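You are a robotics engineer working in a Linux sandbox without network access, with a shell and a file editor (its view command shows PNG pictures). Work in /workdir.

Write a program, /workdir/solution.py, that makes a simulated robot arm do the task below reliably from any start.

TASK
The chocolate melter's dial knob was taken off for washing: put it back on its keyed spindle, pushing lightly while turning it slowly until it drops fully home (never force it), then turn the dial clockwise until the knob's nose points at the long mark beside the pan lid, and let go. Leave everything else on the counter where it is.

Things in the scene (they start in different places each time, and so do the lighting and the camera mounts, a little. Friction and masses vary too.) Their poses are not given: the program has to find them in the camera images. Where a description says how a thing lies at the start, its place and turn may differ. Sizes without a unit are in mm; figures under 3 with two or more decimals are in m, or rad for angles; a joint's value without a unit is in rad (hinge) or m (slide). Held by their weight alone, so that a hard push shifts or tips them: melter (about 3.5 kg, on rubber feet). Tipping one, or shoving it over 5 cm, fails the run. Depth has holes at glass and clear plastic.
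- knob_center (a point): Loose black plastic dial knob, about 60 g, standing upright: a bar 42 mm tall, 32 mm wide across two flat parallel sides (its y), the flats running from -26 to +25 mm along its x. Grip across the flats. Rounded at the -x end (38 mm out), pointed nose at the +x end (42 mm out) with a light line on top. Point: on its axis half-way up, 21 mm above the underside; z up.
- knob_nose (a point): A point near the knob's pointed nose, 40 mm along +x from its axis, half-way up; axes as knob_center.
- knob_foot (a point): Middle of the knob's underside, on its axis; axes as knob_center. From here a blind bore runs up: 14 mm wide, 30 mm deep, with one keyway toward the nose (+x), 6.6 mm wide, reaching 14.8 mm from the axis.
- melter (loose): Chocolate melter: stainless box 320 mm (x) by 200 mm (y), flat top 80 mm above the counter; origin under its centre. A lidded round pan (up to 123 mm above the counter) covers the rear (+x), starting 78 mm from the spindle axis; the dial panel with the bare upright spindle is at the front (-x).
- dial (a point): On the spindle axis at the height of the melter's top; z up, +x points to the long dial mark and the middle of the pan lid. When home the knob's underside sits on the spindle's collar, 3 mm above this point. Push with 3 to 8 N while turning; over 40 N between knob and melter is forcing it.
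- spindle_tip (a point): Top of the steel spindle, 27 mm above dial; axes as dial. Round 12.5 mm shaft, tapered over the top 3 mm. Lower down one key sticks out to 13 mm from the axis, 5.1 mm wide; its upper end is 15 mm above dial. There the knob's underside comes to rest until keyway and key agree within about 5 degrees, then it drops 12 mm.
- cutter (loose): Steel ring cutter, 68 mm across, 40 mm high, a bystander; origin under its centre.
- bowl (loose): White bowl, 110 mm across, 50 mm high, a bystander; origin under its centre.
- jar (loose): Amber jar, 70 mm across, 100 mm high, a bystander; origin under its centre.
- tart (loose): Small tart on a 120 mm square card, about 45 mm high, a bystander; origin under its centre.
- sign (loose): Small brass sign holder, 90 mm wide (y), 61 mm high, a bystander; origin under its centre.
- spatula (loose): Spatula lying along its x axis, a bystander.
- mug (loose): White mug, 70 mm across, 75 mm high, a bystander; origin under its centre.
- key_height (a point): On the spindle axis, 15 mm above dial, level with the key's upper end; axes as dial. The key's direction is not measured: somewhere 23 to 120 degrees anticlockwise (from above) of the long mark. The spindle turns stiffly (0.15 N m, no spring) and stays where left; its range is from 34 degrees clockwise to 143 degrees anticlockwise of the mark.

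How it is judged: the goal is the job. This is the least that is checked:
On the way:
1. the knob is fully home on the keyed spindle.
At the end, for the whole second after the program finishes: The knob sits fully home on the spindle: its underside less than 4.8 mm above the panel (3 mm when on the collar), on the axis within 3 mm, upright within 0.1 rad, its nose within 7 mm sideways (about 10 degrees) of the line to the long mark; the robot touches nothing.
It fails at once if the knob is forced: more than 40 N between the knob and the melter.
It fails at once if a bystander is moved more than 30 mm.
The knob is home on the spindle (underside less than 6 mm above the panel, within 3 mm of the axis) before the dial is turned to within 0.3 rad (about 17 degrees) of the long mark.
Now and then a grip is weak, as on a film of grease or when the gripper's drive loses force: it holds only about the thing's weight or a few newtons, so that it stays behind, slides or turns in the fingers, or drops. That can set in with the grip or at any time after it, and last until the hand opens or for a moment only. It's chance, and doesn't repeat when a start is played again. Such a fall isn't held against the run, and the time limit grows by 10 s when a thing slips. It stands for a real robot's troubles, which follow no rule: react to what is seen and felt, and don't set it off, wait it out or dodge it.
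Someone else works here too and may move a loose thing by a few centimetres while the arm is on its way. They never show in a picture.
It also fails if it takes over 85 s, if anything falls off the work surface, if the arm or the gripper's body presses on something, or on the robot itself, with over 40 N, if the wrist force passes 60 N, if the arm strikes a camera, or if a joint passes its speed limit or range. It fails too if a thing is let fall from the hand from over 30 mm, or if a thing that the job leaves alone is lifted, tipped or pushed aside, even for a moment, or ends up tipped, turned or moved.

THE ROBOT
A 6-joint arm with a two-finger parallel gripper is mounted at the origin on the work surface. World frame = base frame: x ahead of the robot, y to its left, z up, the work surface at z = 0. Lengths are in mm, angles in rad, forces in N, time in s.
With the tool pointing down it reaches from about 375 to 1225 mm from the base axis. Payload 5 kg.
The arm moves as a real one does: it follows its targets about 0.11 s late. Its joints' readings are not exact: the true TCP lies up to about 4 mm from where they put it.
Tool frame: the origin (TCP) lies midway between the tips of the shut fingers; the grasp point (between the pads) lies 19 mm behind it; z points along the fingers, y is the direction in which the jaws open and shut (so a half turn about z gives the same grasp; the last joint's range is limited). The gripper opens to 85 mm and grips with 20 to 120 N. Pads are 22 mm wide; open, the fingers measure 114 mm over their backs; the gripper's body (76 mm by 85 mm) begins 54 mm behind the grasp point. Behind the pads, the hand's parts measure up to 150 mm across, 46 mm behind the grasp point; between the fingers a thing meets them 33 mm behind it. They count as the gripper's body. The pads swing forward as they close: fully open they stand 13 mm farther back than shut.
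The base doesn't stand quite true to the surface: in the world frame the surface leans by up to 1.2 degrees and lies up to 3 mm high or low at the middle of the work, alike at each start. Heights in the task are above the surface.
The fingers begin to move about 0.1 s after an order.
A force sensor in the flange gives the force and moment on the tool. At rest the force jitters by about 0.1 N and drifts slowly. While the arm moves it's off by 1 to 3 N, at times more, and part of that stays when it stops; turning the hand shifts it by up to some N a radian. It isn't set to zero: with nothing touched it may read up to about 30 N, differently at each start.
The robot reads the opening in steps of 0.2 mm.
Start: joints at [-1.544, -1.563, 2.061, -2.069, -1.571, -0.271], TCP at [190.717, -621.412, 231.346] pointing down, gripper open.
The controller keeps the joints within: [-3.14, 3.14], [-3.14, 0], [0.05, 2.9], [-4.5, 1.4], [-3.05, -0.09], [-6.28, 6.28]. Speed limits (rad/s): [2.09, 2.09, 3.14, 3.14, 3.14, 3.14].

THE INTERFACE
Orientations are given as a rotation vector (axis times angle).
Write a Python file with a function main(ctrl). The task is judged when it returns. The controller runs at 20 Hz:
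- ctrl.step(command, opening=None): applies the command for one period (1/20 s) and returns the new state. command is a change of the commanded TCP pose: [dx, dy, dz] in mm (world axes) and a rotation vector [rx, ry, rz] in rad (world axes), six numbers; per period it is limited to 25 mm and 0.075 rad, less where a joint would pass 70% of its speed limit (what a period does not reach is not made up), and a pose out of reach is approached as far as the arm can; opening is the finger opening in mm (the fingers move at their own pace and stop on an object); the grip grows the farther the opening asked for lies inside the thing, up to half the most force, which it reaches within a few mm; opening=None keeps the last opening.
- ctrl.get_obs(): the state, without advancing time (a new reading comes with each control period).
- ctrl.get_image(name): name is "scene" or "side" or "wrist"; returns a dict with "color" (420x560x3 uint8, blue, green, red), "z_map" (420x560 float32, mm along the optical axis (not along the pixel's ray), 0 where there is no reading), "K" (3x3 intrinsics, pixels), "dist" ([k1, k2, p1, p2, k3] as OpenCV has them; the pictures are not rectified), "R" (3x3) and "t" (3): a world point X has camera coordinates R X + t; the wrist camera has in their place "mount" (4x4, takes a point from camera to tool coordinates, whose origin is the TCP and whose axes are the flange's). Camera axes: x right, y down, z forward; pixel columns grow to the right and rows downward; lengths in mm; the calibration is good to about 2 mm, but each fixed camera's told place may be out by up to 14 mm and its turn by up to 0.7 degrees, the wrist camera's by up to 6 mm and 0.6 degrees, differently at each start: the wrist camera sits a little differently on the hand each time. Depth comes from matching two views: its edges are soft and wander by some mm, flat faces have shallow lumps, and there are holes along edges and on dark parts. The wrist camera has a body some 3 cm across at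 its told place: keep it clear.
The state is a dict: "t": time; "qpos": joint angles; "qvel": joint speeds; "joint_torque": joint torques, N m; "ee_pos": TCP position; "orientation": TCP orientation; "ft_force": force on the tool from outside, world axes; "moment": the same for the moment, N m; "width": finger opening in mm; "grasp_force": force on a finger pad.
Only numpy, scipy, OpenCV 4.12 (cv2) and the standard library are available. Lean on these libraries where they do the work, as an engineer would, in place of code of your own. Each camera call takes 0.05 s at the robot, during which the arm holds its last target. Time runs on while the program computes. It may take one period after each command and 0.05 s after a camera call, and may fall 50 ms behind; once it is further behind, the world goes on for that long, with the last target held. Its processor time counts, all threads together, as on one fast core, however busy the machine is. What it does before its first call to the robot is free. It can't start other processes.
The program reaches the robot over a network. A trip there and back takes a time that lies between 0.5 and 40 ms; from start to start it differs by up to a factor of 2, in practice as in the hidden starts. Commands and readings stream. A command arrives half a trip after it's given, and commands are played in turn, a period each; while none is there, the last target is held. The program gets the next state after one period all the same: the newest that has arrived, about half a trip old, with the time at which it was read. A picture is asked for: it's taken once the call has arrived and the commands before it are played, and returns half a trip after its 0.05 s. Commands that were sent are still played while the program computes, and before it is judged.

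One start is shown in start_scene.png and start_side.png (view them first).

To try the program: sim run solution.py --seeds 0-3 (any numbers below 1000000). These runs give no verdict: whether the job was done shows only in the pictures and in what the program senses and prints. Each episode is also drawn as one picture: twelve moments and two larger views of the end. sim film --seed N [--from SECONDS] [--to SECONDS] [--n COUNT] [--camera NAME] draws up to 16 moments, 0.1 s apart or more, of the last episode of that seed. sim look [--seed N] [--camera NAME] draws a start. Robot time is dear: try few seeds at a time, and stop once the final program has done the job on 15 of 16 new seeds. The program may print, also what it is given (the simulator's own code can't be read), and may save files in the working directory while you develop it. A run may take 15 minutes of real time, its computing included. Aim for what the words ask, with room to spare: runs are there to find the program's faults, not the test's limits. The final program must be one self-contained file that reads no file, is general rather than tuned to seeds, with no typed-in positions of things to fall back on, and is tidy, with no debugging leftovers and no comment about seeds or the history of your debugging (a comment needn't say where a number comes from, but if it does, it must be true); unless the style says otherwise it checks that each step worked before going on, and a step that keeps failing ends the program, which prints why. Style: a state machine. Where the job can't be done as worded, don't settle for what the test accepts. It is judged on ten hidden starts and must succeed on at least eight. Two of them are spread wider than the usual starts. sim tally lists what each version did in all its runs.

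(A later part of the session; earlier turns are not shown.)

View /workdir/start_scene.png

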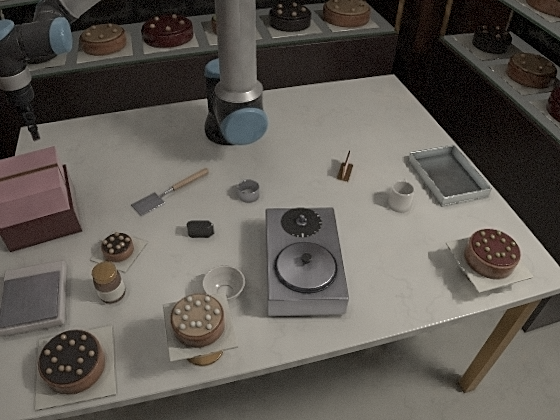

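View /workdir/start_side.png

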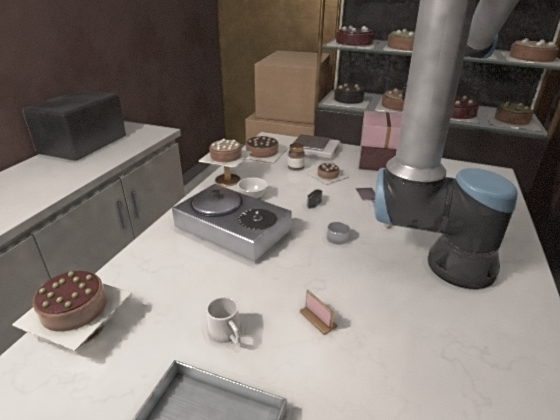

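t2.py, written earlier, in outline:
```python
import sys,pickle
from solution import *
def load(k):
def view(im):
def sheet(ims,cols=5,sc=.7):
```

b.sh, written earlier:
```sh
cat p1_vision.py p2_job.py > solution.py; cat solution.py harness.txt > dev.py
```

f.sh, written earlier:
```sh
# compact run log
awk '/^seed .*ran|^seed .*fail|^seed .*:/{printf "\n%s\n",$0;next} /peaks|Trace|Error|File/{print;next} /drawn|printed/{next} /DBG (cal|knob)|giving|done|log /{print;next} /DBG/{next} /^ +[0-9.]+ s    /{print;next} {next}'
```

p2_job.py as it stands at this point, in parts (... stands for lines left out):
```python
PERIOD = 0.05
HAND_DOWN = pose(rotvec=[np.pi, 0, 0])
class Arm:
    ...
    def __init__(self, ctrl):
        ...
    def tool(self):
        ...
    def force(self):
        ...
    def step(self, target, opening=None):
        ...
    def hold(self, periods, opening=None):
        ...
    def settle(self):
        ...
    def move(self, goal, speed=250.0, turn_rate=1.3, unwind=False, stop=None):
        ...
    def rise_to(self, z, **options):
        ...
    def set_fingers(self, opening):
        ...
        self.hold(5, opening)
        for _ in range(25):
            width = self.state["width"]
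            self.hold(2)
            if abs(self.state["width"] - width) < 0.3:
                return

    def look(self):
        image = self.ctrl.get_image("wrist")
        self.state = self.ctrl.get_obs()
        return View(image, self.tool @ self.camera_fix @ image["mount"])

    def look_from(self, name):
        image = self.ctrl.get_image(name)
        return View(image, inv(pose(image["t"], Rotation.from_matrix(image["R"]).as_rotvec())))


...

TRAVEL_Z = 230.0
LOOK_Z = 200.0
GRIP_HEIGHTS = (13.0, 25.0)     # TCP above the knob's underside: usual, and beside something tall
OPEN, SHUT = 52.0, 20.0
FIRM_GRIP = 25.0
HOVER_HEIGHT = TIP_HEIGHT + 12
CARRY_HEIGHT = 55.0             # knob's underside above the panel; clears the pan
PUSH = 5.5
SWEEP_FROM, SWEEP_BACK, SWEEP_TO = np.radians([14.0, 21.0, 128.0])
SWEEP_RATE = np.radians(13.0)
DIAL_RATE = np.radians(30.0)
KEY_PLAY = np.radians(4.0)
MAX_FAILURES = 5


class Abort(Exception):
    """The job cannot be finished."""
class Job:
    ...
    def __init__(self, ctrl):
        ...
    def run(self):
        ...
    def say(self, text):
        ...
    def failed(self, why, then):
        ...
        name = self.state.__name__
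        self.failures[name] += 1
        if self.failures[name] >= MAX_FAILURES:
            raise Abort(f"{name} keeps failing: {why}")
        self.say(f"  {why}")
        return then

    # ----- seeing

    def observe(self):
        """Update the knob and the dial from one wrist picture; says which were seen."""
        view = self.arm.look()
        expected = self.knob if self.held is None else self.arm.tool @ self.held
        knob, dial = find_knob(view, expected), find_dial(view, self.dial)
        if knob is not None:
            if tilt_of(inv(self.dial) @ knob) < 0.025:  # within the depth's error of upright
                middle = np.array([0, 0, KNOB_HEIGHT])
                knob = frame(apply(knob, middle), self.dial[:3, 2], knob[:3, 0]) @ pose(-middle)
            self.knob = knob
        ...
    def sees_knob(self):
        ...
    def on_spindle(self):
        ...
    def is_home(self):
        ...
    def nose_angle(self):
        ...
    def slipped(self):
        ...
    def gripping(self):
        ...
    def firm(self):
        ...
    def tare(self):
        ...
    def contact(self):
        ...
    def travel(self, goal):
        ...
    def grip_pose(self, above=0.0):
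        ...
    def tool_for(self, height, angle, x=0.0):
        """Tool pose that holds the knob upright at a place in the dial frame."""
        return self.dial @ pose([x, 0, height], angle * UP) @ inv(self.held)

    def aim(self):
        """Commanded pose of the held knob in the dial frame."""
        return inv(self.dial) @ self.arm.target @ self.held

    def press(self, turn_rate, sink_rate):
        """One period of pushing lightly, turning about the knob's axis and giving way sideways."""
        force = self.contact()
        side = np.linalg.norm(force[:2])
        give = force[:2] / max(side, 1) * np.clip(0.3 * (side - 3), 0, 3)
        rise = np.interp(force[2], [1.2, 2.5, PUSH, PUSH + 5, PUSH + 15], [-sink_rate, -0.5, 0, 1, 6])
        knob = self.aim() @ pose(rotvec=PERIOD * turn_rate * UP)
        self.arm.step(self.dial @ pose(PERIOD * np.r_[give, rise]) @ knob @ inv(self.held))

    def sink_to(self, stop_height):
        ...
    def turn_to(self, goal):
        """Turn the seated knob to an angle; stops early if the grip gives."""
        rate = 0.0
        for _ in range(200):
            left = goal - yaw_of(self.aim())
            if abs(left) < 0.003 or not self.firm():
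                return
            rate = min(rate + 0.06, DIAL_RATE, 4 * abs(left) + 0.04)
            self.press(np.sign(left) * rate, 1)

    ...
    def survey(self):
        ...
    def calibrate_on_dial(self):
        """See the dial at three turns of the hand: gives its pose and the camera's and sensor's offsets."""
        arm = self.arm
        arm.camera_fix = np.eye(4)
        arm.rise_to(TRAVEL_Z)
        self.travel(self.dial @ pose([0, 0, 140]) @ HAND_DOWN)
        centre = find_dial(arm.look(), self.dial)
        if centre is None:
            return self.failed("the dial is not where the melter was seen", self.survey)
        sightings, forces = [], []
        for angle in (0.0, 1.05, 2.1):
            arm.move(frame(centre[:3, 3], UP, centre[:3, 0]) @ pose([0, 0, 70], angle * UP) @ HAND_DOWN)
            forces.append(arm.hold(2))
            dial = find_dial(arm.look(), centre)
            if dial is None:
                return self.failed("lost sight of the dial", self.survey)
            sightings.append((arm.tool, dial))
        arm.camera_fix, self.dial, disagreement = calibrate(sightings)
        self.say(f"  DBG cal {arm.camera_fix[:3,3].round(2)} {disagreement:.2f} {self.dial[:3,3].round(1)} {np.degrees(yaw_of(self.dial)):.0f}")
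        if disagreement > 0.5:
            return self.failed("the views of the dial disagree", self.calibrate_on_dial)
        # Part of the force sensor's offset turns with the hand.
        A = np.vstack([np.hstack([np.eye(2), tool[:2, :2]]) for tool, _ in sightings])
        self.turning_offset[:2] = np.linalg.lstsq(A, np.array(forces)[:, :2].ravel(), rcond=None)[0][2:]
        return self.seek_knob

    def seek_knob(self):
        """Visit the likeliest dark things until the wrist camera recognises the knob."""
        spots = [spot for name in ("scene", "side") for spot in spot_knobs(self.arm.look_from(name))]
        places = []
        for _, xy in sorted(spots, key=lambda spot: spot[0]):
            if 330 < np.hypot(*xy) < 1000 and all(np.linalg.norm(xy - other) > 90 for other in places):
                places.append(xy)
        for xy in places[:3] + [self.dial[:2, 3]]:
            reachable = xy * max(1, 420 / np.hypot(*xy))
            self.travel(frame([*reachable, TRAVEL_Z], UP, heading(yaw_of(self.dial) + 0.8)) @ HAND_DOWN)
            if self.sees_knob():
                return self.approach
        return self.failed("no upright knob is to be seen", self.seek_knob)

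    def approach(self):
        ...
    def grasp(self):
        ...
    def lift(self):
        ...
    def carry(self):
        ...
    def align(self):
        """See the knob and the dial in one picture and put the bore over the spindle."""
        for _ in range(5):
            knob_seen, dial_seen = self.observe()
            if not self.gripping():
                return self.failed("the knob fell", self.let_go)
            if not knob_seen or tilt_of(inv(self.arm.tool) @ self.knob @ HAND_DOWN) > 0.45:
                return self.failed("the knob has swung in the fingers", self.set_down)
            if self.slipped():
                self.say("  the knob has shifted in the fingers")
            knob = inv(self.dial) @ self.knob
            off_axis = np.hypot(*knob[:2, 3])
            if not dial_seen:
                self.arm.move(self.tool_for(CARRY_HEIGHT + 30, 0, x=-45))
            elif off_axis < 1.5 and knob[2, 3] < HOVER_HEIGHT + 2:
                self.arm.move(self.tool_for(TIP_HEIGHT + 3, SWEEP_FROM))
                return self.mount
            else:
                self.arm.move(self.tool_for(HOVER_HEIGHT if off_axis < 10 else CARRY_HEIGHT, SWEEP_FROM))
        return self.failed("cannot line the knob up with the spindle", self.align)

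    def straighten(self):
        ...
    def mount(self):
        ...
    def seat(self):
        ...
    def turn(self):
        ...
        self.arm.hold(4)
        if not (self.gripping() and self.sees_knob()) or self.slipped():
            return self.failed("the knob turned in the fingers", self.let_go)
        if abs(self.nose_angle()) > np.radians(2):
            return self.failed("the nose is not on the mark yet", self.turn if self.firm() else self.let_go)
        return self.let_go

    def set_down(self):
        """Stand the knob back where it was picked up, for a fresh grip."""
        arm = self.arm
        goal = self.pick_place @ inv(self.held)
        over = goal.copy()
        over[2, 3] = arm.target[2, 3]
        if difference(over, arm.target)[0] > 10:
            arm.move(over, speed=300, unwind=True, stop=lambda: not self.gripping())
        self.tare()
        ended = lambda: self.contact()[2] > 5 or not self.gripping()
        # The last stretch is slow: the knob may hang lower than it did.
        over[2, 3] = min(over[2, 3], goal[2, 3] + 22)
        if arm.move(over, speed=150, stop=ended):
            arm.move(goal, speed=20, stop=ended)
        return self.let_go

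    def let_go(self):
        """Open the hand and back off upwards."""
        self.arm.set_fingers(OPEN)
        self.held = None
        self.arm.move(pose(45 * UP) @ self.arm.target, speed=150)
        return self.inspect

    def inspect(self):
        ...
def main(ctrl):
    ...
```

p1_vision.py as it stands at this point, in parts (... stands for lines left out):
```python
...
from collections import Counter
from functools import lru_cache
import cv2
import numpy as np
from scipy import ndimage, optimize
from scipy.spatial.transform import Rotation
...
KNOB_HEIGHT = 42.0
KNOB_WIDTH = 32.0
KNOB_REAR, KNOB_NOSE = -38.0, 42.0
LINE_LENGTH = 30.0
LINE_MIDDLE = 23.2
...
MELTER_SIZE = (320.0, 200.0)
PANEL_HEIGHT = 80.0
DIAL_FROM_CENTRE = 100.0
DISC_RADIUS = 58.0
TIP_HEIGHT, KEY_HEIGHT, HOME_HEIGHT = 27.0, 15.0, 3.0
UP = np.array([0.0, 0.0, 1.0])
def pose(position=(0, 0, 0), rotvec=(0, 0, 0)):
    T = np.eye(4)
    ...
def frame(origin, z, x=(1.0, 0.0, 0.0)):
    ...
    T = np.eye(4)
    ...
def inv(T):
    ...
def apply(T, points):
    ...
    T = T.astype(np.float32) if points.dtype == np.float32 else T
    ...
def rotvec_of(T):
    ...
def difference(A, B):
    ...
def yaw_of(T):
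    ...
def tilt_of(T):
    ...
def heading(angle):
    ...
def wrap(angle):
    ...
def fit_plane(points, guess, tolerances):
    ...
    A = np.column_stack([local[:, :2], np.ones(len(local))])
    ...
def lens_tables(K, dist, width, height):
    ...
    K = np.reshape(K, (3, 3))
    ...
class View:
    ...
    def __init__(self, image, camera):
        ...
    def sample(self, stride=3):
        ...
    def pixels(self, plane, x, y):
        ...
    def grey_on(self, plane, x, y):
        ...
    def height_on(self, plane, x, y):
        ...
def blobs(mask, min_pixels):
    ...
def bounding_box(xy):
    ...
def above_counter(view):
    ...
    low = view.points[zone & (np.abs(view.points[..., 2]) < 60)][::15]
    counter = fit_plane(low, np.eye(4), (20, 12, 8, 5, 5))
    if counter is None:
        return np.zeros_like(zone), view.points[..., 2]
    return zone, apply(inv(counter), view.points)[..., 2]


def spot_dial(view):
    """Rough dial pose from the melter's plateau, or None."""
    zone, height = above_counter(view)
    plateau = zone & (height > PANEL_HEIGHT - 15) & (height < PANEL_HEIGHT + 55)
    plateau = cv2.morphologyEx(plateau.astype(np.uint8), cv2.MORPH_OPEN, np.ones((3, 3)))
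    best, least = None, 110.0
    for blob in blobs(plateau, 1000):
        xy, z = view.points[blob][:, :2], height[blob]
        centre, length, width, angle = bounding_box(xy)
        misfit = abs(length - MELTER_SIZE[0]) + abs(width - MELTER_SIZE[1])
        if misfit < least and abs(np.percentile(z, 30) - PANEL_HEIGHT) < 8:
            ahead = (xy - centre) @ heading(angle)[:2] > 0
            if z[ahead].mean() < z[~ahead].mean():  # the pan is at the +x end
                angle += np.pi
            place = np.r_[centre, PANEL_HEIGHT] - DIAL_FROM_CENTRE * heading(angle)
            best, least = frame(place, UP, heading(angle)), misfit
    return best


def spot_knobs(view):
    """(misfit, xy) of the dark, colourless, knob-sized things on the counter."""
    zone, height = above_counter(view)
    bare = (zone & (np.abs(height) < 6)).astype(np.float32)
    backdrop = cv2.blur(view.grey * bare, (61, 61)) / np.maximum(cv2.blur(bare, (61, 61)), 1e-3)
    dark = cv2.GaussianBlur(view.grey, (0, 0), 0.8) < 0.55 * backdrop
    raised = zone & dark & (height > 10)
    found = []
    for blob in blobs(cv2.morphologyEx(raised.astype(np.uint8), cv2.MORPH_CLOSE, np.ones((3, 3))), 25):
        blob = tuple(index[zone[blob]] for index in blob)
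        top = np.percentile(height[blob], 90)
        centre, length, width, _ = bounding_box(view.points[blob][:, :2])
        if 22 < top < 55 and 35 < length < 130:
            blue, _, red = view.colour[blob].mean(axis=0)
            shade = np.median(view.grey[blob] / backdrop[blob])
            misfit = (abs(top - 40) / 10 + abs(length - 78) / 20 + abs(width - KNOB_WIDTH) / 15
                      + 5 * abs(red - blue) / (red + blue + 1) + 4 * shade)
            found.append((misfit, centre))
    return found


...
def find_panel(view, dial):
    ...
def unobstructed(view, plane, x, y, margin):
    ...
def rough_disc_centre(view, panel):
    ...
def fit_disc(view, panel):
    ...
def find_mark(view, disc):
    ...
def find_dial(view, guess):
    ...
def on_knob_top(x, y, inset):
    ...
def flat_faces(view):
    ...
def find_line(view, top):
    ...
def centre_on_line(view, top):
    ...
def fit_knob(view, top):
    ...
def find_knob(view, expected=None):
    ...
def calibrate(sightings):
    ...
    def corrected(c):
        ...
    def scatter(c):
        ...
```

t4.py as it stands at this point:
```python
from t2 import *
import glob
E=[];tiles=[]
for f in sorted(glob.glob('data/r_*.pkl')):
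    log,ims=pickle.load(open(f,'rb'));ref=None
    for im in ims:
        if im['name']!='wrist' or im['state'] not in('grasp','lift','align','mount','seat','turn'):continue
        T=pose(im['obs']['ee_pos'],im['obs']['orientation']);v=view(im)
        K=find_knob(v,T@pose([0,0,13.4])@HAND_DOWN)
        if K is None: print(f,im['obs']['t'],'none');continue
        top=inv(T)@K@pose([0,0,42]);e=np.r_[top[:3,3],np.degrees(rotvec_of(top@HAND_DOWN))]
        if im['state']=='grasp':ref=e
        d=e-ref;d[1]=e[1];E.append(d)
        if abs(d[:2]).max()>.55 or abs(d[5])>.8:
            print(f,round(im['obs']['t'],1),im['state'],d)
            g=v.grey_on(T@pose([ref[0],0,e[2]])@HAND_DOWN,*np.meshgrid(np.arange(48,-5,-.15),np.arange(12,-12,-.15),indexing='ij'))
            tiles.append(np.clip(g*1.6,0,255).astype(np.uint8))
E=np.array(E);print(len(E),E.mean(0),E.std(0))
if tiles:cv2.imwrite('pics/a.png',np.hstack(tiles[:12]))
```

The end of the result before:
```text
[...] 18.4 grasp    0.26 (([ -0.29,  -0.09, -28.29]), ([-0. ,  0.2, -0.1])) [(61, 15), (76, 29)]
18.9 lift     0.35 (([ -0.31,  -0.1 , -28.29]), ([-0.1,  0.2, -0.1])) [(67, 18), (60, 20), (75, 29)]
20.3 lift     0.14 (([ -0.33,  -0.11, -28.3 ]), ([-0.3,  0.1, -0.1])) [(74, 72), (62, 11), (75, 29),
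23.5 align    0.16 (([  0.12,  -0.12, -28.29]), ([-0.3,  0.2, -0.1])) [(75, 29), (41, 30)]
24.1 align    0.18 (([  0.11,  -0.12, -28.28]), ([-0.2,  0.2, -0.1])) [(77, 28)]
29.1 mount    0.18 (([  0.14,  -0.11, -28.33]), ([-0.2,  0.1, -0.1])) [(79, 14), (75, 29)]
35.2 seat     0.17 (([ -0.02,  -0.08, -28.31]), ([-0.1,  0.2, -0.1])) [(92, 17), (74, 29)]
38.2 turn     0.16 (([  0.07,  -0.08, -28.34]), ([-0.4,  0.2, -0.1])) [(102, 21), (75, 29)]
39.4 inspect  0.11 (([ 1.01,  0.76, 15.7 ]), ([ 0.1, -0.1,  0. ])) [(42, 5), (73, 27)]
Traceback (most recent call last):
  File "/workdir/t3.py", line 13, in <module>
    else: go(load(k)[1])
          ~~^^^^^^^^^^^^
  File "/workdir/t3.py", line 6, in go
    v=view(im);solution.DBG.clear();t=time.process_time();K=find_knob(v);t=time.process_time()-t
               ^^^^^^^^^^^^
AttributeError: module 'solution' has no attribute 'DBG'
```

```bash
cd /workdir; cat > fa.txt <<'E'
_s={}
def FAULT(j,o):
    n=j.state.__name__
    if n=='seat' and 'a' not in _s:
        _s['n']=_s.get('n',0)+1
        if _s['n']==8: _s['a']=1; return 50
    if n=='turn' and 'b' not in _s:
        _s['m']=_s.get('m',0)+1
        if _s['m']==15: _s['b']=1; return 50
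    return o
E
cat > fb.txt <<'E'
_s={}
def FAULT(j,o):
    n=j.state.__name__
    if n=='carry':
        _s['n']=_s.get('n',0)+1
        if _s['n']==1: _s['at']=int(abs(j.dial[0,3])*10)%40+2
        if _s['n']==_s['at']: return 33.5
        if _s['n']==_s['at']+8: return 20
    return o
E
cat dev.py fa.txt > deva.py; cat dev.py fb.txt > devb.py; sim run deva.py --seeds 0,4 | tee last.txt | sh f.sh; grep -A6 straighten last.txt;  sim run devb.py --seeds 1,5,6,10 | sh f.sh
```

```text

seed 0: ran (53.58 s, 0.06 s of it while the program computed)
  peaks (forces smoothed over 0.04 s; joint_speed as a share of its limit): {'wrist_N': 11.13, 'joint_speed': 0.46}
      7.4 s    DBG cal [ 2.34 -3.65  0.  ] 0.04 [592.2 101.4  85.3] -17
     15.2 s    DBG knob [ 626. -124.   -0.] 9 tilt 1 held [-0.41  0.1  13.49] [ 0.  -0.  -0.4] w 31.1 [0.2 0.  3.2]
     24.5 s    the grip gave
     25.7 s    the knob needs another grip
     29.1 s    DBG knob [593. 102.  98.] 5 tilt 12 held [ 0.1  -0.13 13.54] [ 0.3  0.  -0.5] w 31.1 [-0.8 -0.6  1.5]
     42.2 s    the knob turned in the fingers
     43.3 s    the knob needs another grip
     46.7 s    DBG knob [592. 102.  88.] 70 tilt 1 held [ 0.05 -0.04 13.56] [ 0.  -0.  -0.1] w 31.1 [-0.3  0.   3. ]
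     52.2 s    done: underside 2.8 mm above the panel, 1.0 mm off the axis, nose -1.3 degrees from the mark
    log 84593

seed 4: ran (52.37 s, 0.09 s of it while the program computed)
  peaks (forces smoothed over 0.04 s; joint_speed as a share of its limit): {'wrist_N': 13.88, 'joint_speed': 0.48}
      7.6 s    DBG cal [-1.41 -1.87  0.  ] 0.03 [582.9 134.   78.7] -15
     15.7 s    DBG knob [ 515. -207.   -8.] 3 tilt 1 held [ 0.14 -0.07 13.41] [ 0.  -0.  -0.2] w 31.3 [-0.   0.2  2.3]
     25.5 s    the grip gave
     26.6 s    the knob needs another grip
     30.1 s    DBG knob [584. 136.  92.] 7 tilt 12 held [ 0.13 -0.05 13.51] [ 0.   0.1 -0.2] w 31.3 [-0.6  0.6  1.1]
     41.6 s    the knob turned in the fingers
     42.7 s    the knob needs another grip
     46.0 s    DBG knob [583. 135.  81.] 54 tilt 1 held [ 0.22 -0.16 13.37] [ 0.  -0.  -0.2] w 31.3 [-0.3 -0.   2.8]
     51.0 s    done: underside 2.8 mm above the panel, 0.5 mm off the axis, nose -0.7 degrees from the mark
    log 87012

seed 0 drawn, picture: /workdir/pics/film_24_0.png

seed 4 drawn, picture: /workdir/pics/film_24_4.png
     29.1 s  straighten
     30.4 s  mount
     31.9 s    DBG held [-0.11 -0.29 13.52] change 0.26 0.5 ondial [-0.  -0.4 14.6] 21.4 f [-1.5 -0.3  5.2] g 63
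     31.9 s  seat
     41.2 s    DBG held [ 0.2  -0.27 13.55] change 0.31 0.0 ondial [-0.3 -0.3  2.4] 99.6 f [-2.3 -1.2  5.6] g 63
     41.2 s  turn
     42.2 s    the knob turned in the fingers
--
     30.1 s  straighten
     31.4 s  mount
     32.9 s    DBG held [ 0.21 -0.02 13.51] change 0.09 0.0 ondial [ 0.4  0.8 14.6] 21.5 f [-1.9  0.1  4.8] g 64
     32.9 s  seat
     40.5 s    DBG held [ 0.03 -0.27 13.5 ] change 0.32 0.0 ondial [-0.1  0.8  2.6] 79.4 f [-1.7  0.2  5.3] g 64
     40.5 s  turn
     41.6 s    the knob turned in the fingers

seed 1: stopped at 56.40 s: the program stopped with an error, or used up its computing time (56.4 s, 0.06 s of it while the program computed)
  peaks (forces smoothed over 0.04 s; joint_speed as a share of its limit): {'wrist_N': 7.71, 'joint_speed': 0.62}
    Traceback (most recent call last):
      File "/workdir/devb.py", line 925, in main
    OSError: [Errno 27] File too large
      7.4 s    DBG cal [1.73 2.2  0.  ] 0.04 [560.2 109.9  84.2] 15
     15.2 s    DBG knob [ 467. -302.   -4.] 89 tilt 1 held [ 0.31 -0.12 13.4 ] [ 0.   0.  -0.1] w 31.1 [ 0.2 -0.4  3.4]
     17.9 s    the knob fell
     19.9 s    the knob is not under the hand
     26.2 s    no upright knob is to be seen
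     33.0 s    no upright knob is to be seen
     40.3 s    no upright knob is to be seen
     47.1 s    no upright knob is to be seen
     56.4 s  giving up: seek_knob keeps failing: no upright knob is to be seen
    log 2844

seed 5: stopped at 73.62 s: the program stopped with an error, or used up its computing time (73.62 s, 0.18 s of it while the program computed)
  peaks (forces smoothed over 0.04 s; joint_speed as a share of its limit): {'wrist_N': 46.05, 'joint_speed': 0.52}
    Traceback (most recent call last):
      File "/workdir/devb.py", line 925, in main
    OSError: [Errno 27] File too large
      7.2 s    DBG cal [-4.94 -3.35  0.  ] 0.08 [518.3  71.3  80.2] -8
     16.4 s    DBG knob [ 388. -208.   -6.] -56 tilt 1 held [-0.38 -0.07 13.54] [-0. -0.  0.] w 31.3 [0.1 0.1 3.4]
     17.7 s    the grip gave on lifting
     21.5 s    the knob needs another grip
     24.8 s    DBG knob [ 390. -210.   -6.] -56 tilt 1 held [-0.18 -0.06 13.5 ] [-0. -0. -0.] w 31.3 [0.1 0.  3.2]
     28.5 s    the knob fell
     30.6 s    the knob is not under the hand
     40.1 s    no upright knob is to be seen
     50.8 s    no upright knob is to be seen
     58.8 s    no upright knob is to be seen
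     66.2 s    no upright knob is to be seen
     73.6 s  giving up: seek_knob keeps failing: no upright knob is to be seen
    log 66989

seed 6: stopped at 58.98 s: the program stopped with an error, or used up its computing time (58.98 s)
  peaks (forces smoothed over 0.04 s; joint_speed as a share of its limit): {'wrist_N': 7.29, 'joint_speed': 0.53}
    Traceback (most recent call last):
      File "/workdir/devb.py", line 925, in main
    OSError: [Errno 27] File too large
      7.6 s    DBG cal [-0.4 -3.6  0. ] 0.03 [502.9 197.8  88.9] -5
     15.4 s    DBG knob [ 596. -252.   -1.] 4 tilt 1 held [-0.09 -0.23 13.34] [ 0. -0.  0.] w 30.9 [ 0.3 -0.3  3.1]
     19.4 s    the knob fell
     21.4 s    the knob is not under the hand
     29.1 s    no upright knob is to be seen
     36.8 s    no upright knob is to be seen
     44.7 s    no upright knob is to be seen
     52.5 s    no upright knob is to be seen
     59.0 s  giving up: seek_knob keeps failing: no upright knob is to be seen
    log 92504

seed 10: ran (38.96 s, 0.08 s of it while the program computed)
  peaks (forces smoothed over 0.04 s; joint_speed as a share of its limit): {'wrist_N': 14.98, 'joint_speed': 0.51}
      7.3 s    DBG cal [2.78 1.92 0.  ] 0.07 [507.9 119.5  81.2] -12
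     15.8 s    DBG knob [ 527. -150.   -5.] -20 tilt 1 held [-0.13 -0.17 13.51] [ 0.  -0.  -0.1] w 31.3 [0.2 0.1 2.8]
     37.6 s    done: underside 2.7 mm above the panel, 0.7 mm off the axis, nose -0.9 degrees from the mark
    log 13350

seed 1 drawn, picture: /workdir/pics/film_28_1.png

seed 5 drawn, picture: /workdir/pics/film_28_5.png

seed 6 drawn, picture: /workdir/pics/film_28_6.png

seed 10 drawn, picture: /workdir/pics/film_28_10.png
```

```bash
cd /workdir; sim film --seed 5 --from 16.8 --to 21.3 --n 16 --camera wrist; sim film --seed 5 --from 28 --to 31 --n 8 --camera wrist;sim film --seed 1 --from 17.5 --to 20 --n 8 --camera wrist; sim film --seed 6 --from 19 --to 21.5 --n 8 --camera wrist; ls -l data pics
```

```text
picture: /workdir/pics/part_0_5.png
picture: /workdir/pics/part_1_5.png
picture: /workdir/pics/part_2_1.png
picture: /workdir/pics/part_3_6.png
data:
total 594380
-rw-r--r-- 1 agent agent 30125431 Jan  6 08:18 r_13350.pkl
-rw-r--r-- 1 agent agent 67108864 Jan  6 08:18 r_2844.pkl
-rw-r--r-- 1 agent agent 30053609 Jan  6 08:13 r_53035.pkl
-rw-r--r-- 1 agent agent 31865838 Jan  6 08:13 r_59008.pkl
-rw-r--r-- 1 agent agent 67108864 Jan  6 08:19 r_66989.pkl
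-rw-r--r-- 1 agent agent 30057531 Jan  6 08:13 r_67314.pkl
-rw-r--r-- 1 agent agent 64917362 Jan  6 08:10 r_76369.pkl
-rw-r--r-- 1 agent agent 41836142 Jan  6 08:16 r_84593.pkl
-rw-r--r-- 1 agent agent 41815100 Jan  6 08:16 r_87012.pkl
-rw-r--r-- 1 agent agent 30141188 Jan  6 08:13 r_90135.pkl
-rw-r--r-- 1 agent agent 67108864 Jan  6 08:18 r_92504.pkl
-rw-r--r-- 1 agent agent 36821881 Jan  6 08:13 r_99739.pkl
-rw-r--r-- 1 agent agent  4941353 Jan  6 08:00 s_2844.pkl
-rw-r--r-- 1 agent agent  4941353 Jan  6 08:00 s_66989.pkl
-rw-r--r-- 1 agent agent  4941353 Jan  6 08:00 s_67314.pkl
-rw-r--r-- 1 agent agent  4941353 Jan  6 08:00 s_76369.pkl
-rw-r--r-- 1 agent agent  4941353 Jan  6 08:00 s_84593.pkl
-rw-r--r-- 1 agent agent  4941353 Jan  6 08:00 s_87012.pkl
-rw-r--r-- 1 agent agent 13335395 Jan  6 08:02 w_2844.pkl
-rw-r--r-- 1 agent agent 13336397 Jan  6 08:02 w_84593.pkl
-rw-r--r-- 1 agent agent 13336397 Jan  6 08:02 w_87012.pkl

pics:
total 67108
-rw-r--r-- 1 agent agent  379796 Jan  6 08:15 a.png
-rw-r--r-- 1 agent agent 1471356 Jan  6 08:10 b.png
-rw-r--r-- 1 agent agent  776551 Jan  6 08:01 c.png
-rw-r--r-- 1 agent agent 1896041 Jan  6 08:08 film_10_1.png
-rw-r--r-- 1 agent agent 1896562 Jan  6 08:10 film_16_0.png
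-rw-r--r-- 1 agent agent 1914267 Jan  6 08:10 film_16_2.png
-rw-r--r-- 1 agent agent 1880383 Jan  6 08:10 film_16_3.png
-rw-r--r-- 1 agent agent 1992248 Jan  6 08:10 film_16_4.png
-rw-r--r-- 1 agent agent 1969302 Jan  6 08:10 film_16_5.png
-rw-r--r-- 1 agent agent 1989517 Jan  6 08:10 film_16_6.png
-rw-r--r-- 1 agent agent 1980489 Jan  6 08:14 film_22_10.png
-rw-r--r-- 1 agent agent 1985780 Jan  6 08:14 film_22_11.png
-rw-r--r-- 1 agent agent 1958415 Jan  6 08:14 film_22_3.png
-rw-r--r-- 1 agent agent 1878107 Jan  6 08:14 film_22_7.png
-rw-r--r-- 1 agent agent 1983713 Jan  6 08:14 film_22_8.png
-rw-r--r-- 1 agent agent 1913911 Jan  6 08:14 film_22_9.png
-rw-r--r-- 1 agent agent 1969493 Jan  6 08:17 film_24_0.png
-rw-r--r-- 1 agent agent 2011001 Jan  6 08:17 film_24_4.png
-rw-r--r-- 1 agent agent 2077133 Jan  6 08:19 film_28_1.png
-rw-r--r-- 1 agent agent 1984969 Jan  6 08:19 film_28_10.png
-rw-r--r-- 1 agent agent 2043896 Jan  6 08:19 film_28_5.png
-rw-r--r-- 1 agent agent 2107876 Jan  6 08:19 film_28_6.png
-rw-r--r-- 1 agent agent 1947108 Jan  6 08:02 film_9_0.png
-rw-r--r-- 1 agent agent 1940592 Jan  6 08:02 film_9_1.png
-rw-r--r-- 1 agent agent 1922643 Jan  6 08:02 film_9_4.png
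-rw-r--r-- 1 agent agent  378977 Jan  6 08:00 look_1.png
-rw-r--r-- 1 agent agent  303146 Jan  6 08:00 look_2.png
-rw-r--r-- 1 agent agent 1467868 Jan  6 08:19 part_0_5.png
-rw-r--r-- 1 agent agent 1409622 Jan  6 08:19 part_1_5.png
-rw-r--r-- 1 agent agent 1300621 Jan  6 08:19 part_2_1.png
-rw-r--r-- 1 agent agent 1349967 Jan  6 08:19 part_3_6.png
-rw-r--r-- 1 agent agent 5557843 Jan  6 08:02 w_2844.png
-rw-r--r-- 1 agent agent 5613332 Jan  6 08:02 w_84593.png
-rw-r--r-- 1 agent agent 5396258 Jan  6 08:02 w_87012.png
```

View /workdir/pics/part_0_5.png

View /workdir/pics/part_1_5.png

View /workdir/pics/part_2_1.png

View /workdir/pics/part_3_6.png

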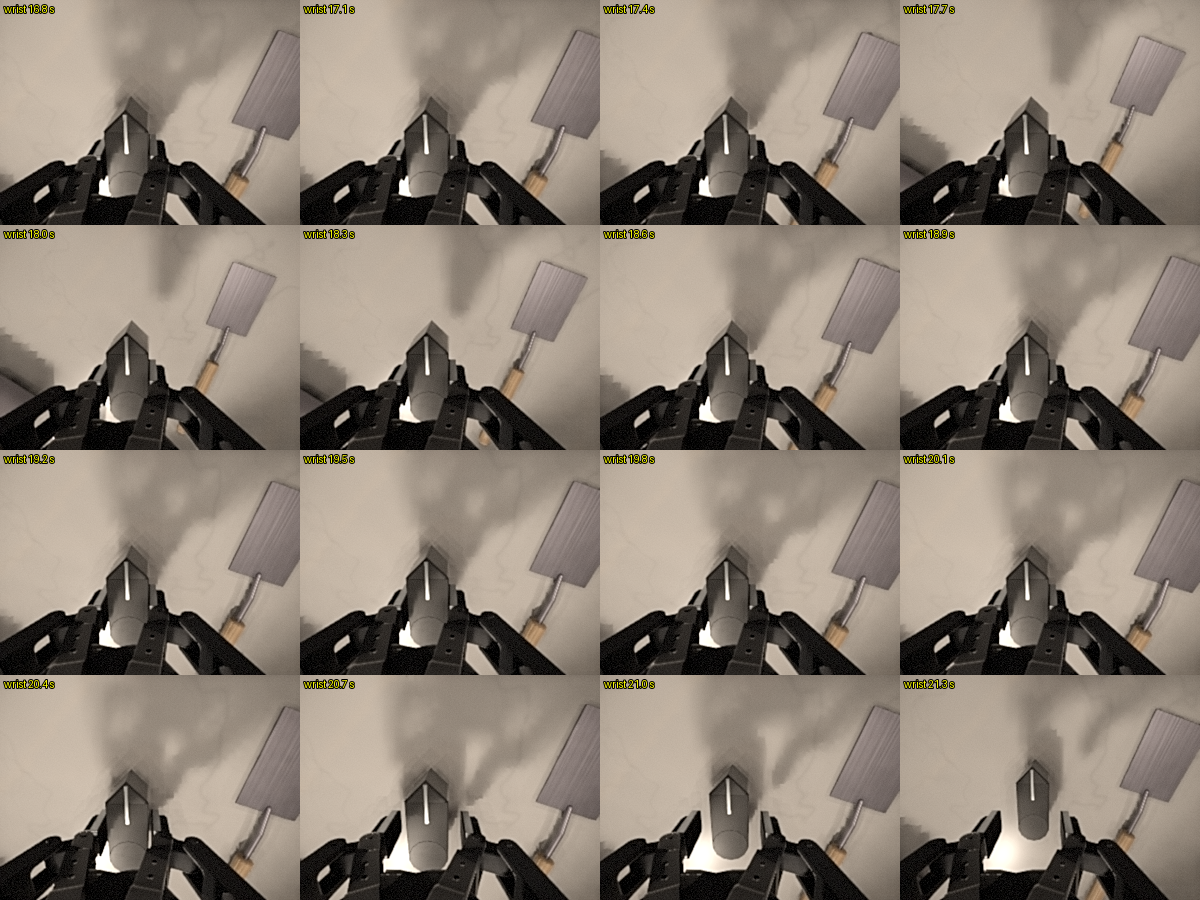

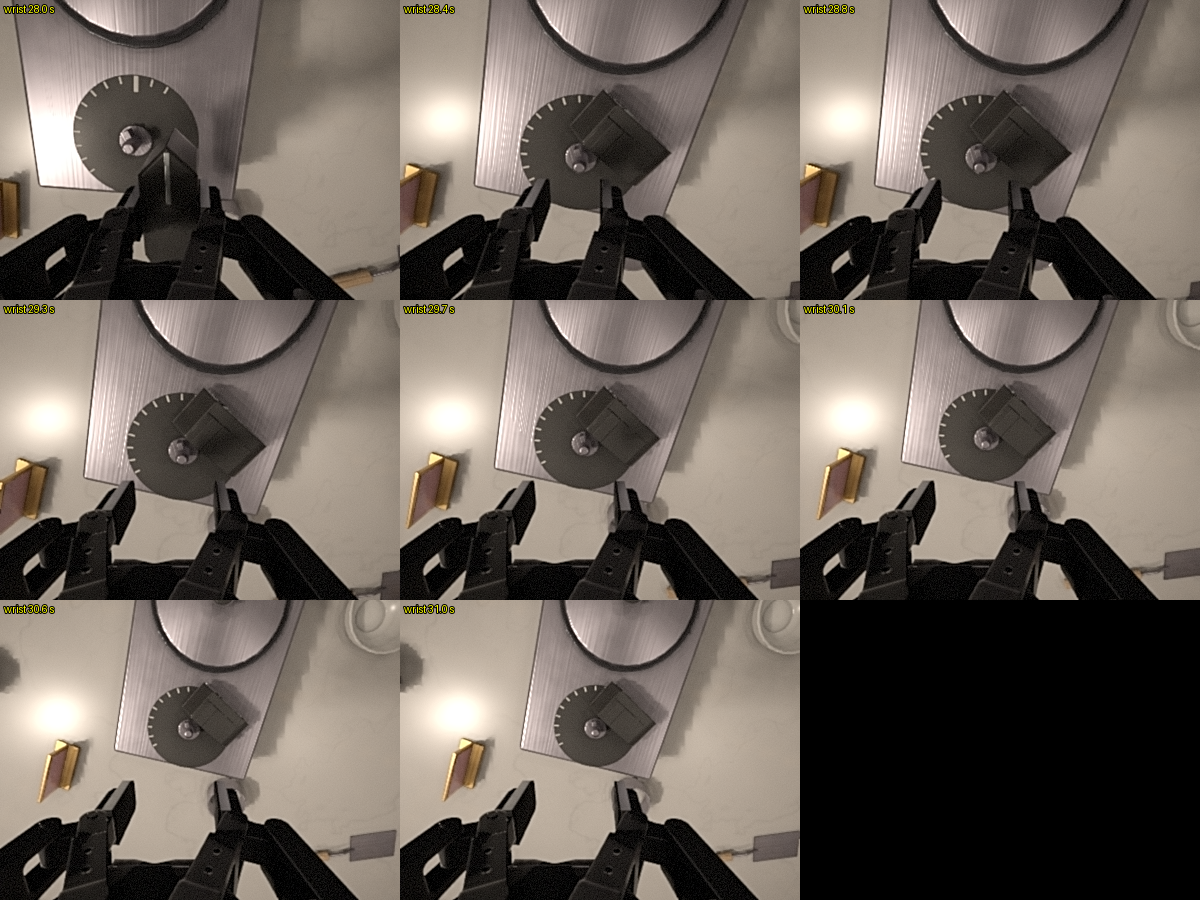

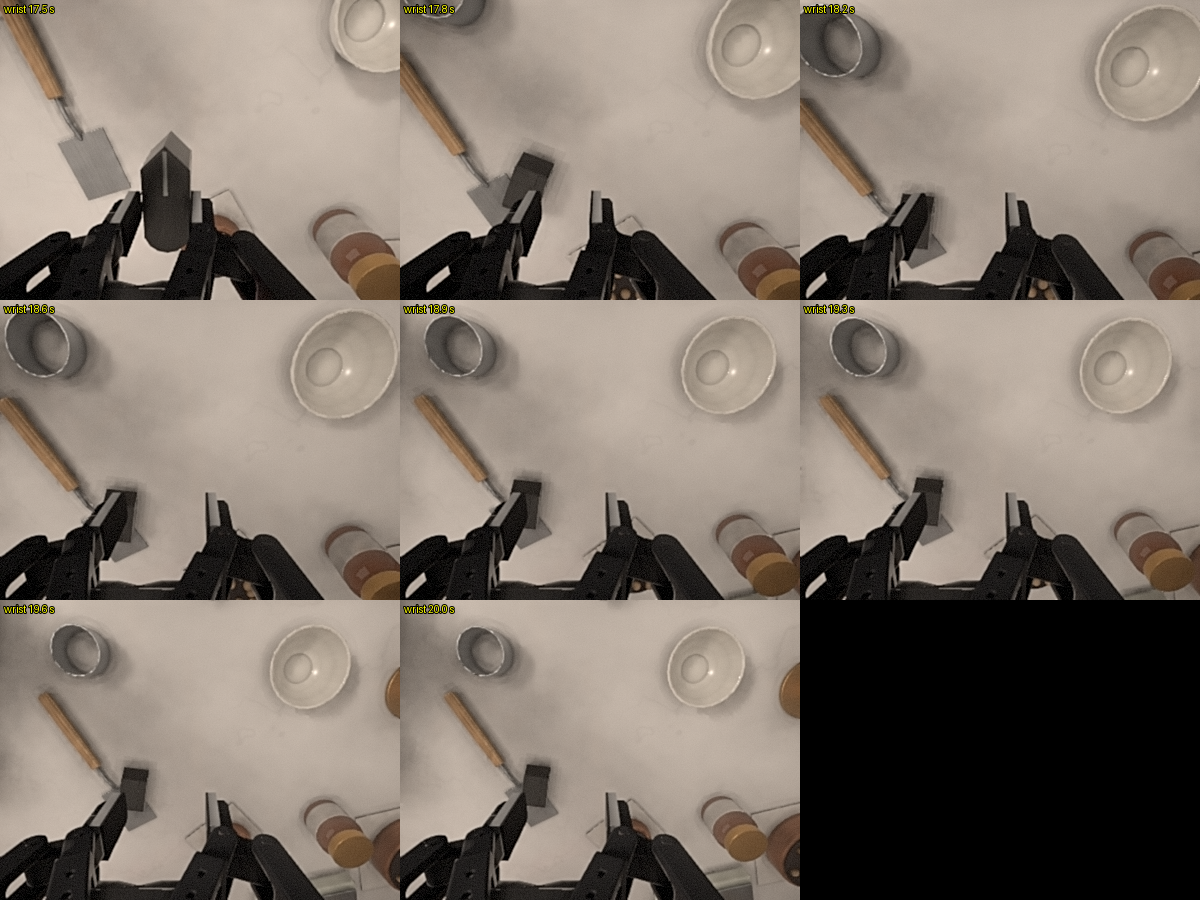

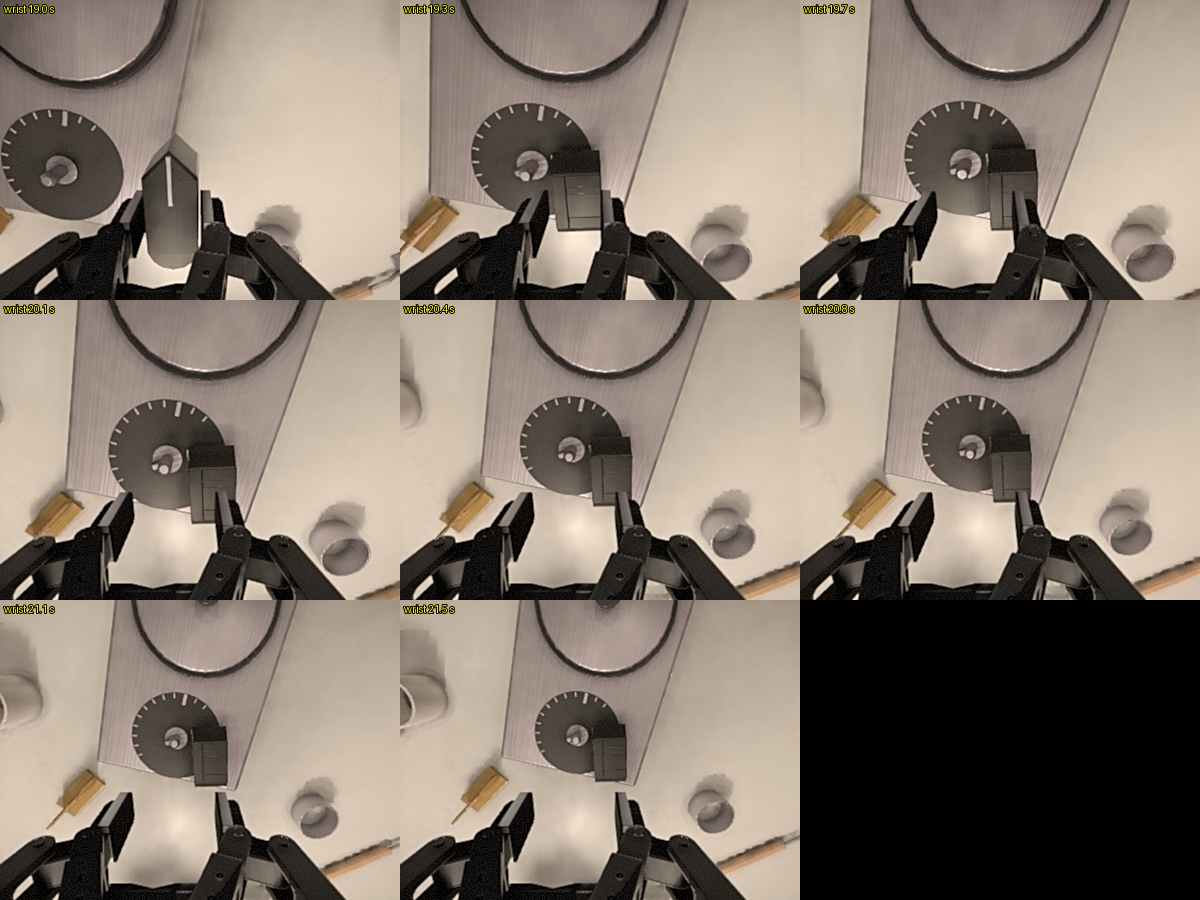

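```bash
cd /workdir; rm data/r_2844.pkl data/r_66989.pkl data/r_92504.pkl; python3 - <<'E'
s=open('p2_job.py').read()
def rep(a,b):
    global s
    assert a in s,a
    s=s.replace(a,b)
a=s.index("    def set_down(self)");b=s.index("    def let_go(self)")
s=s[:a]+'''    def set_down(self):
        """Stand the knob back where it was picked up, seeing on the way how low it hangs."""
        arm = self.arm
        over = self.pick_place @ inv(self.held)
        over[2, 3] = arm.target[2, 3]
        if difference(over, arm.target)[0] > 10:
            arm.move(over, speed=300, unwind=True, stop=lambda: not self.gripping())
        for clearance, speed in ((30, 150), (1.5, 30)):
            if self.gripping() and self.sees_knob():
                self.held = inv(arm.tool) @ self.knob
            elif clearance < 10:
                speed = 6
            goal = pose(clearance * UP) @ self.pick_place @ inv(self.held)
            if self.gripping() and goal[2, 3] < arm.target[2, 3]:
                self.tare()
                arm.move(goal, speed=speed, stop=lambda: self.contact()[2] > 5 or not self.gripping())
        return self.let_go

'''+s[b:]
rep('''    def look(self):
''','''    def look(self):
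        for _ in range(10):
            if np.abs(self.state["qvel"]).max() > 0.03:
                self.hold(1)
''')
rep("CARRY_HEIGHT = 55.0 ","CARRY_HEIGHT = 58.0 ")
rep("PUSH = 5.5","SEAT_PUSH, DIAL_PUSH = 6.0, 5.0")
rep("def press(self, turn_rate, sink_rate):","def press(self, turn_rate, sink_rate, push=SEAT_PUSH):")
rep("[1.2, 2.5, PUSH, PUSH + 5, PUSH + 15]","[1.2, 2.5, push, push + 5, push + 15]")
rep("self.press(np.sign(left) * rate, 1)","self.press(np.sign(left) * rate, 1, DIAL_PUSH)")
rep("rate = min(rate + 0.06,","rate = min(rate + 0.015,")
rep("DIAL_RATE = np.radians(30.0)","DIAL_RATE = np.radians(26.0)")
rep("        rate = 0.0\n","        rate = 0.06\n")
rep('''        self.travel(self.dial @ pose([0, 0, 140]) @ HAND_DOWN)
''','''        self.travel(self.dial @ pose([0, 0, 140], self.fresh_turn() * UP) @ HAND_DOWN)
''')
rep("for angle in (0.0, 1.05, 2.1):","for angle in self.fresh_turn() + np.array([0.0, 1.05, 2.1]):")
rep("heading(yaw_of(self.dial) + 0.8))","heading(yaw_of(self.dial) + 0.8 + self.fresh_turn()))")
rep('''    # ----- seeing
''','''    # ----- seeing

    def fresh_turn(self):
        """A turn of the hand that gives each retry of a state another viewpoint."""
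        return -0.4 * self.failures[self.state.__name__]
''')
rep('''        for _ in range(5):
            knob_seen, dial_seen = self.observe()
''','''        dial_known = False
        for _ in range(5):
            knob_seen, dial_seen = self.observe()
            dial_known |= dial_seen
''')
rep('''            if not dial_seen:
                self.arm.move(self.tool_for(CARRY_HEIGHT + 30, 0, x=-45))''','''            if not dial_known:
                self.arm.move(self.tool_for(CARRY_HEIGHT + 30, self.fresh_turn(), x=-45))''')
rep("self.tool_for(HOVER_HEIGHT if off_axis < 10 else CARRY_HEIGHT, SWEEP_FROM)","self.tool_for(HOVER_HEIGHT if off_axis < 10 else CARRY_HEIGHT, SWEEP_FROM)")
open('p2_job.py','w').write(s)

s=open('p1_vision.py').read()
a=s.index("def spot_dial");b=s.index("def spot_knobs")
s=s[:a]+'''def spot_dial(view):
    """Rough dial pose from the melter's plateau in a map seen from above, or None."""
    zone, height = above_counter(view)
    high = zone & (height > PANEL_HEIGHT - 15) & (height < PANEL_HEIGHT + 50)
    xy, z = view.points[high][:, :2], height[high]
    cells = ((xy + [0, 1200]) // 6).astype(int)
    plateau = np.zeros((201, 401), bool)
    plateau[tuple(cells.T)] = True
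    plateau = ndimage.binary_fill_holes(ndimage.binary_closing(plateau, np.ones((3, 3))))
    plateau = cv2.morphologyEx(plateau.astype(np.uint8), cv2.MORPH_OPEN,
                               cv2.getStructuringElement(cv2.MORPH_ELLIPSE, (13, 13)))
    labels = ndimage.label(plateau)[0][tuple(cells.T)]
    best, least = None, 110.0
    for label in np.unique(labels[labels > 0]):
        part = labels == label
        centre, length, width, angle = bounding_box(xy[part])
        misfit = abs(length - MELTER_SIZE[0]) + abs(width - MELTER_SIZE[1])
        if misfit < least and abs(np.percentile(z[part], 30) - PANEL_HEIGHT) < 8:
            ahead = (xy - centre) @ heading(angle)[:2] > 0
            if z[part & ahead].mean() < z[part & ~ahead].mean():  # the pan is at the +x end
                angle += np.pi
            place = np.r_[centre, PANEL_HEIGHT] - DIAL_FROM_CENTRE * heading(angle)
            best, least = frame(place, UP, heading(angle)), misfit
    return best


'''+s[b:]
open('p1_vision.py','w').write(s)
s=open('harness.txt').read()
s=s.replace("pickle.dump((r.log,r.ims)","pickle.dump((r.log,r.ims[:34])")
open('harness.txt','w').write(s)
E
sh b.sh; cat > t5.py <<'E'
from t2 import *
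import glob
cam=lambda im:View(im,inv(pose(im["t"], Rotation.from_matrix(im["R"]).as_rotvec())))
for f in sorted(glob.glob('data/s_*.pkl')):
    d=pickle.load(open(f,'rb'))
    print(f,[(lambda D:np.r_[D[:2,3],np.degrees(yaw_of(D))].round())(spot_dial(cam(d[n]))) for n in('scene','side')])
v=cam(d['scene']);z,h=above_counter(v);P=v.points
print('stand',np.percentile(h[z&(P[...,0]>750)&(P[...,1]<-100)&(P[...,1]>-450)],99.5),'box',np.percentile(h[z&(P[...,0]>250)&(P[...,1]<-500)&(h<215)],99.5))
for f in sorted(glob.glob('data/r_*.pkl')):
    log,ims=pickle.load(open(f,'rb'));fx=[i for i in ims if i['name']!='wrist']
    D=[i for i in ims if i['state']=='grasp'][0];kn=D['obs']['ee_pos'][:2];D=D['dial']
    sp=sorted([s for i in fx[1:3] for s in spot_knobs(cam(i))],key=lambda s:s[0])
    print(f,[None if G is None else np.r_[G[:2,3]-D[:2,3],np.degrees(yaw_of(G)-yaw_of(D))].round() for G in [spot_dial(cam(i)) for i in fx[:3]]],[(round(float(m),1),int(np.linalg.norm(x-kn))) for m,x in sp[:4]])
E
python3 t5.py | sed 's/array//g'
cat > fc.txt <<'E'
_s={}
def FAULT(j,o):
    n=j.state.__name__
    if n=='carry' and 'c' not in _s:
        _s['c']=1
    if n=='mount' and 'a' not in _s:
        _s['a']=1
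        off=[2.5,0,0] if j.dial[0,3]>570 else [-3,4.5,0]
        ctrl_t=j.arm.target
        j.arm.move(pose(off)@ctrl_t); j.dial=pose(off)@j.dial; _s['off']=off
    return o
_carry=Job.carry
def carry(self):
    if 'm' not in _s: _s['m']=1; self.dial=pose([30,-25,0])@self.dial@pose(rotvec=.2*UP)
    return _carry(self)
Job.carry=carry
_mount=Job.mount
def mount(self):
    if 'a' not in _s:
        _s['a']=1
        off=[2.5,0,0] if self.dial[0,3]>570 else [-3,4.5,0]
        self.arm.move(pose(off)@self.arm.target); self.dial=pose(off)@self.dial; print('DBG cal offset',off)
    return _mount(self)
Job.mount=mount
_sl=Job.slipped
def slipped(self):
    r=_sl(self)
    if self.state.__name__=='lift' and self.arm.tool[2,3]>100 and 'l' not in _s: _s['l']=1; return True
    return r
Job.slipped=slipped
FAULT=None
E
cat dev.py fc.txt > devc.py; sim run devc.py --seeds 3,5 | tee last.txt | sh f.sh
```

```text
data/s_2844.pkl [([562., 109.,  17.]), ([560.,  96.,  15.])]
data/s_66989.pkl [([515.,  64.,  -7.]), ([516.,  73.,  -6.])]
data/s_67314.pkl [([606.,  94.,   3.]), ([610.,  94.,   3.])]
data/s_76369.pkl [([541., 205., -13.]), ([566., 202., -14.])]
data/s_84593.pkl [([580., 107., -18.]), ([589., 106., -17.])]
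data/s_87012.pkl [([569., 134., -14.]), ([582., 130., -13.])]
stand 152.68962 box 191.98174
data/r_13350.pkl [([ 5., 18., -0.]), ([ 4., 16.,  0.]), ([-2., 11.,  1.])] [(3.1, 15), (3.6, 295), (6.2, 471), (6.2, 174)]
data/r_53035.pkl [([-11., -13.,   1.]), ([-10., -15.,   2.]), ([16., -3., -0.])] [(2.9, 10), (4.6, 40), (4.6, 791), (4.7, 169)]
data/r_59008.pkl [([13., -4.,  0.]), ([15., -5.,  2.]), ([-9., -9.,  1.])] [(3.4, 15), (4.2, 338), (4.5, 462), (4.7, 373)]
data/r_67314.pkl [([-9.,  4., -0.]), ([-6.,  7., -1.]), ([-1.,  1.,  0.])] [(2.6, 13), (3.4, 4), (3.6, 792), (4.6, 288)]
data/r_76369.pkl [([-10.,  16.,   2.]), ([-6., 15.,  1.]), ([15., 14., -0.])] [(2.6, 27), (3.6, 239), (4.8, 24), (5.1, 822)]
data/r_84593.pkl [([-11.,   7.,  -2.]), ([-10.,   5.,   0.]), ([-4.,  5., -0.])] [(3.3, 13), (5.1, 378), (5.5, 917), (5.6, 293)]
data/r_87012.pkl [([-14.,  -0.,   1.]), ([-12.,   3.,  -0.]), ([ 0., -6.,  2.])] [(3.7, 108), (3.9, 4), (4.5, 257), (4.9, 304)]
data/r_90135.pkl [([-14.,  14.,   0.]), ([-15.,  11.,   1.]), ([3., 9., 1.])] [(3.7, 17), (5.2, 1004), (5.4, 411), (5.8, 953)]
data/r_99739.pkl [([-8.,  2.,  3.]), ([-5., 11., -0.]), ([-3., 16.,  0.])] [(2.8, 24), (3.6, 43), (3.6, 250), (5.2, 977)]

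seed 3: ran (49.19 s, 0.28 s of it while the program computed)
  peaks (forces smoothed over 0.04 s; joint_speed as a share of its limit): {'wrist_N': 11.52, 'joint_speed': 0.45}; upsets: ['knob was moved 25 mm at 1.5 s']
      7.5 s    DBG cal [-1.2 -2.   0. ] 0.04 [614.6  89.9  85.4] 3
     16.1 s    DBG knob [ 524. -171.   -0.] -13 tilt 1 held [-0.16 -0.1  13.59] [ 0.  -0.   0.1] w 31.1 [-0.2  0.   3.5]
     18.0 s    the grip gave on lifting
     22.7 s    the knob needs another grip
     25.9 s    DBG knob [ 524. -172.   -0.] -14 tilt 1 held [-0.36 -0.08 13.52] [ 0. -0. -0.] w 31.1 [-0.4 -0.1  3.4]
    DBG cal offset [2.5, 0, 0]
     39.1 s    the knob stuck short of home
     40.3 s    the knob needs another grip
     43.6 s    DBG knob [615.  90.  88.] 33 tilt 1 held [-0.34 -0.05 13.47] [ 0.  -0.  -0.1] w 31.1 [-0.1  0.1  2.7]
     47.8 s    done: underside 2.7 mm above the panel, 0.7 mm off the axis, nose -0.3 degrees from the mark
    log 67314

seed 5: ran (51.37 s, 0.09 s of it while the program computed)
  peaks (forces smoothed over 0.04 s; joint_speed as a share of its limit): {'wrist_N': 10.93, 'joint_speed': 0.47}
      7.2 s    DBG cal [-4.94 -3.36  0.  ] 0.07 [518.3  71.3  80.2] -8
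     16.4 s    DBG knob [ 388. -208.   -6.] -56 tilt 1 held [-0.37 -0.08 13.54] [-0. -0.  0.] w 31.3 [0.2 0.1 3.4]
     18.4 s    the grip gave on lifting
     23.1 s    the knob needs another grip
     26.3 s    DBG knob [ 389. -209.   -6.] -56 tilt 1 held [-0.19 -0.08 13.48] [-0. -0. -0.] w 31.3 [-0.1  0.2  3.8]
    DBG cal offset [-3, 4.5, 0]
     36.1 s    the bore missed the spindle
     50.0 s    done: underside 2.7 mm above the panel, 0.8 mm off the axis, nose 0.2 degrees from the mark
    log 66989

seed 3 drawn, picture: /workdir/pics/film_30_3.png

seed 5 drawn, picture: /workdir/pics/film_30_5.png
```

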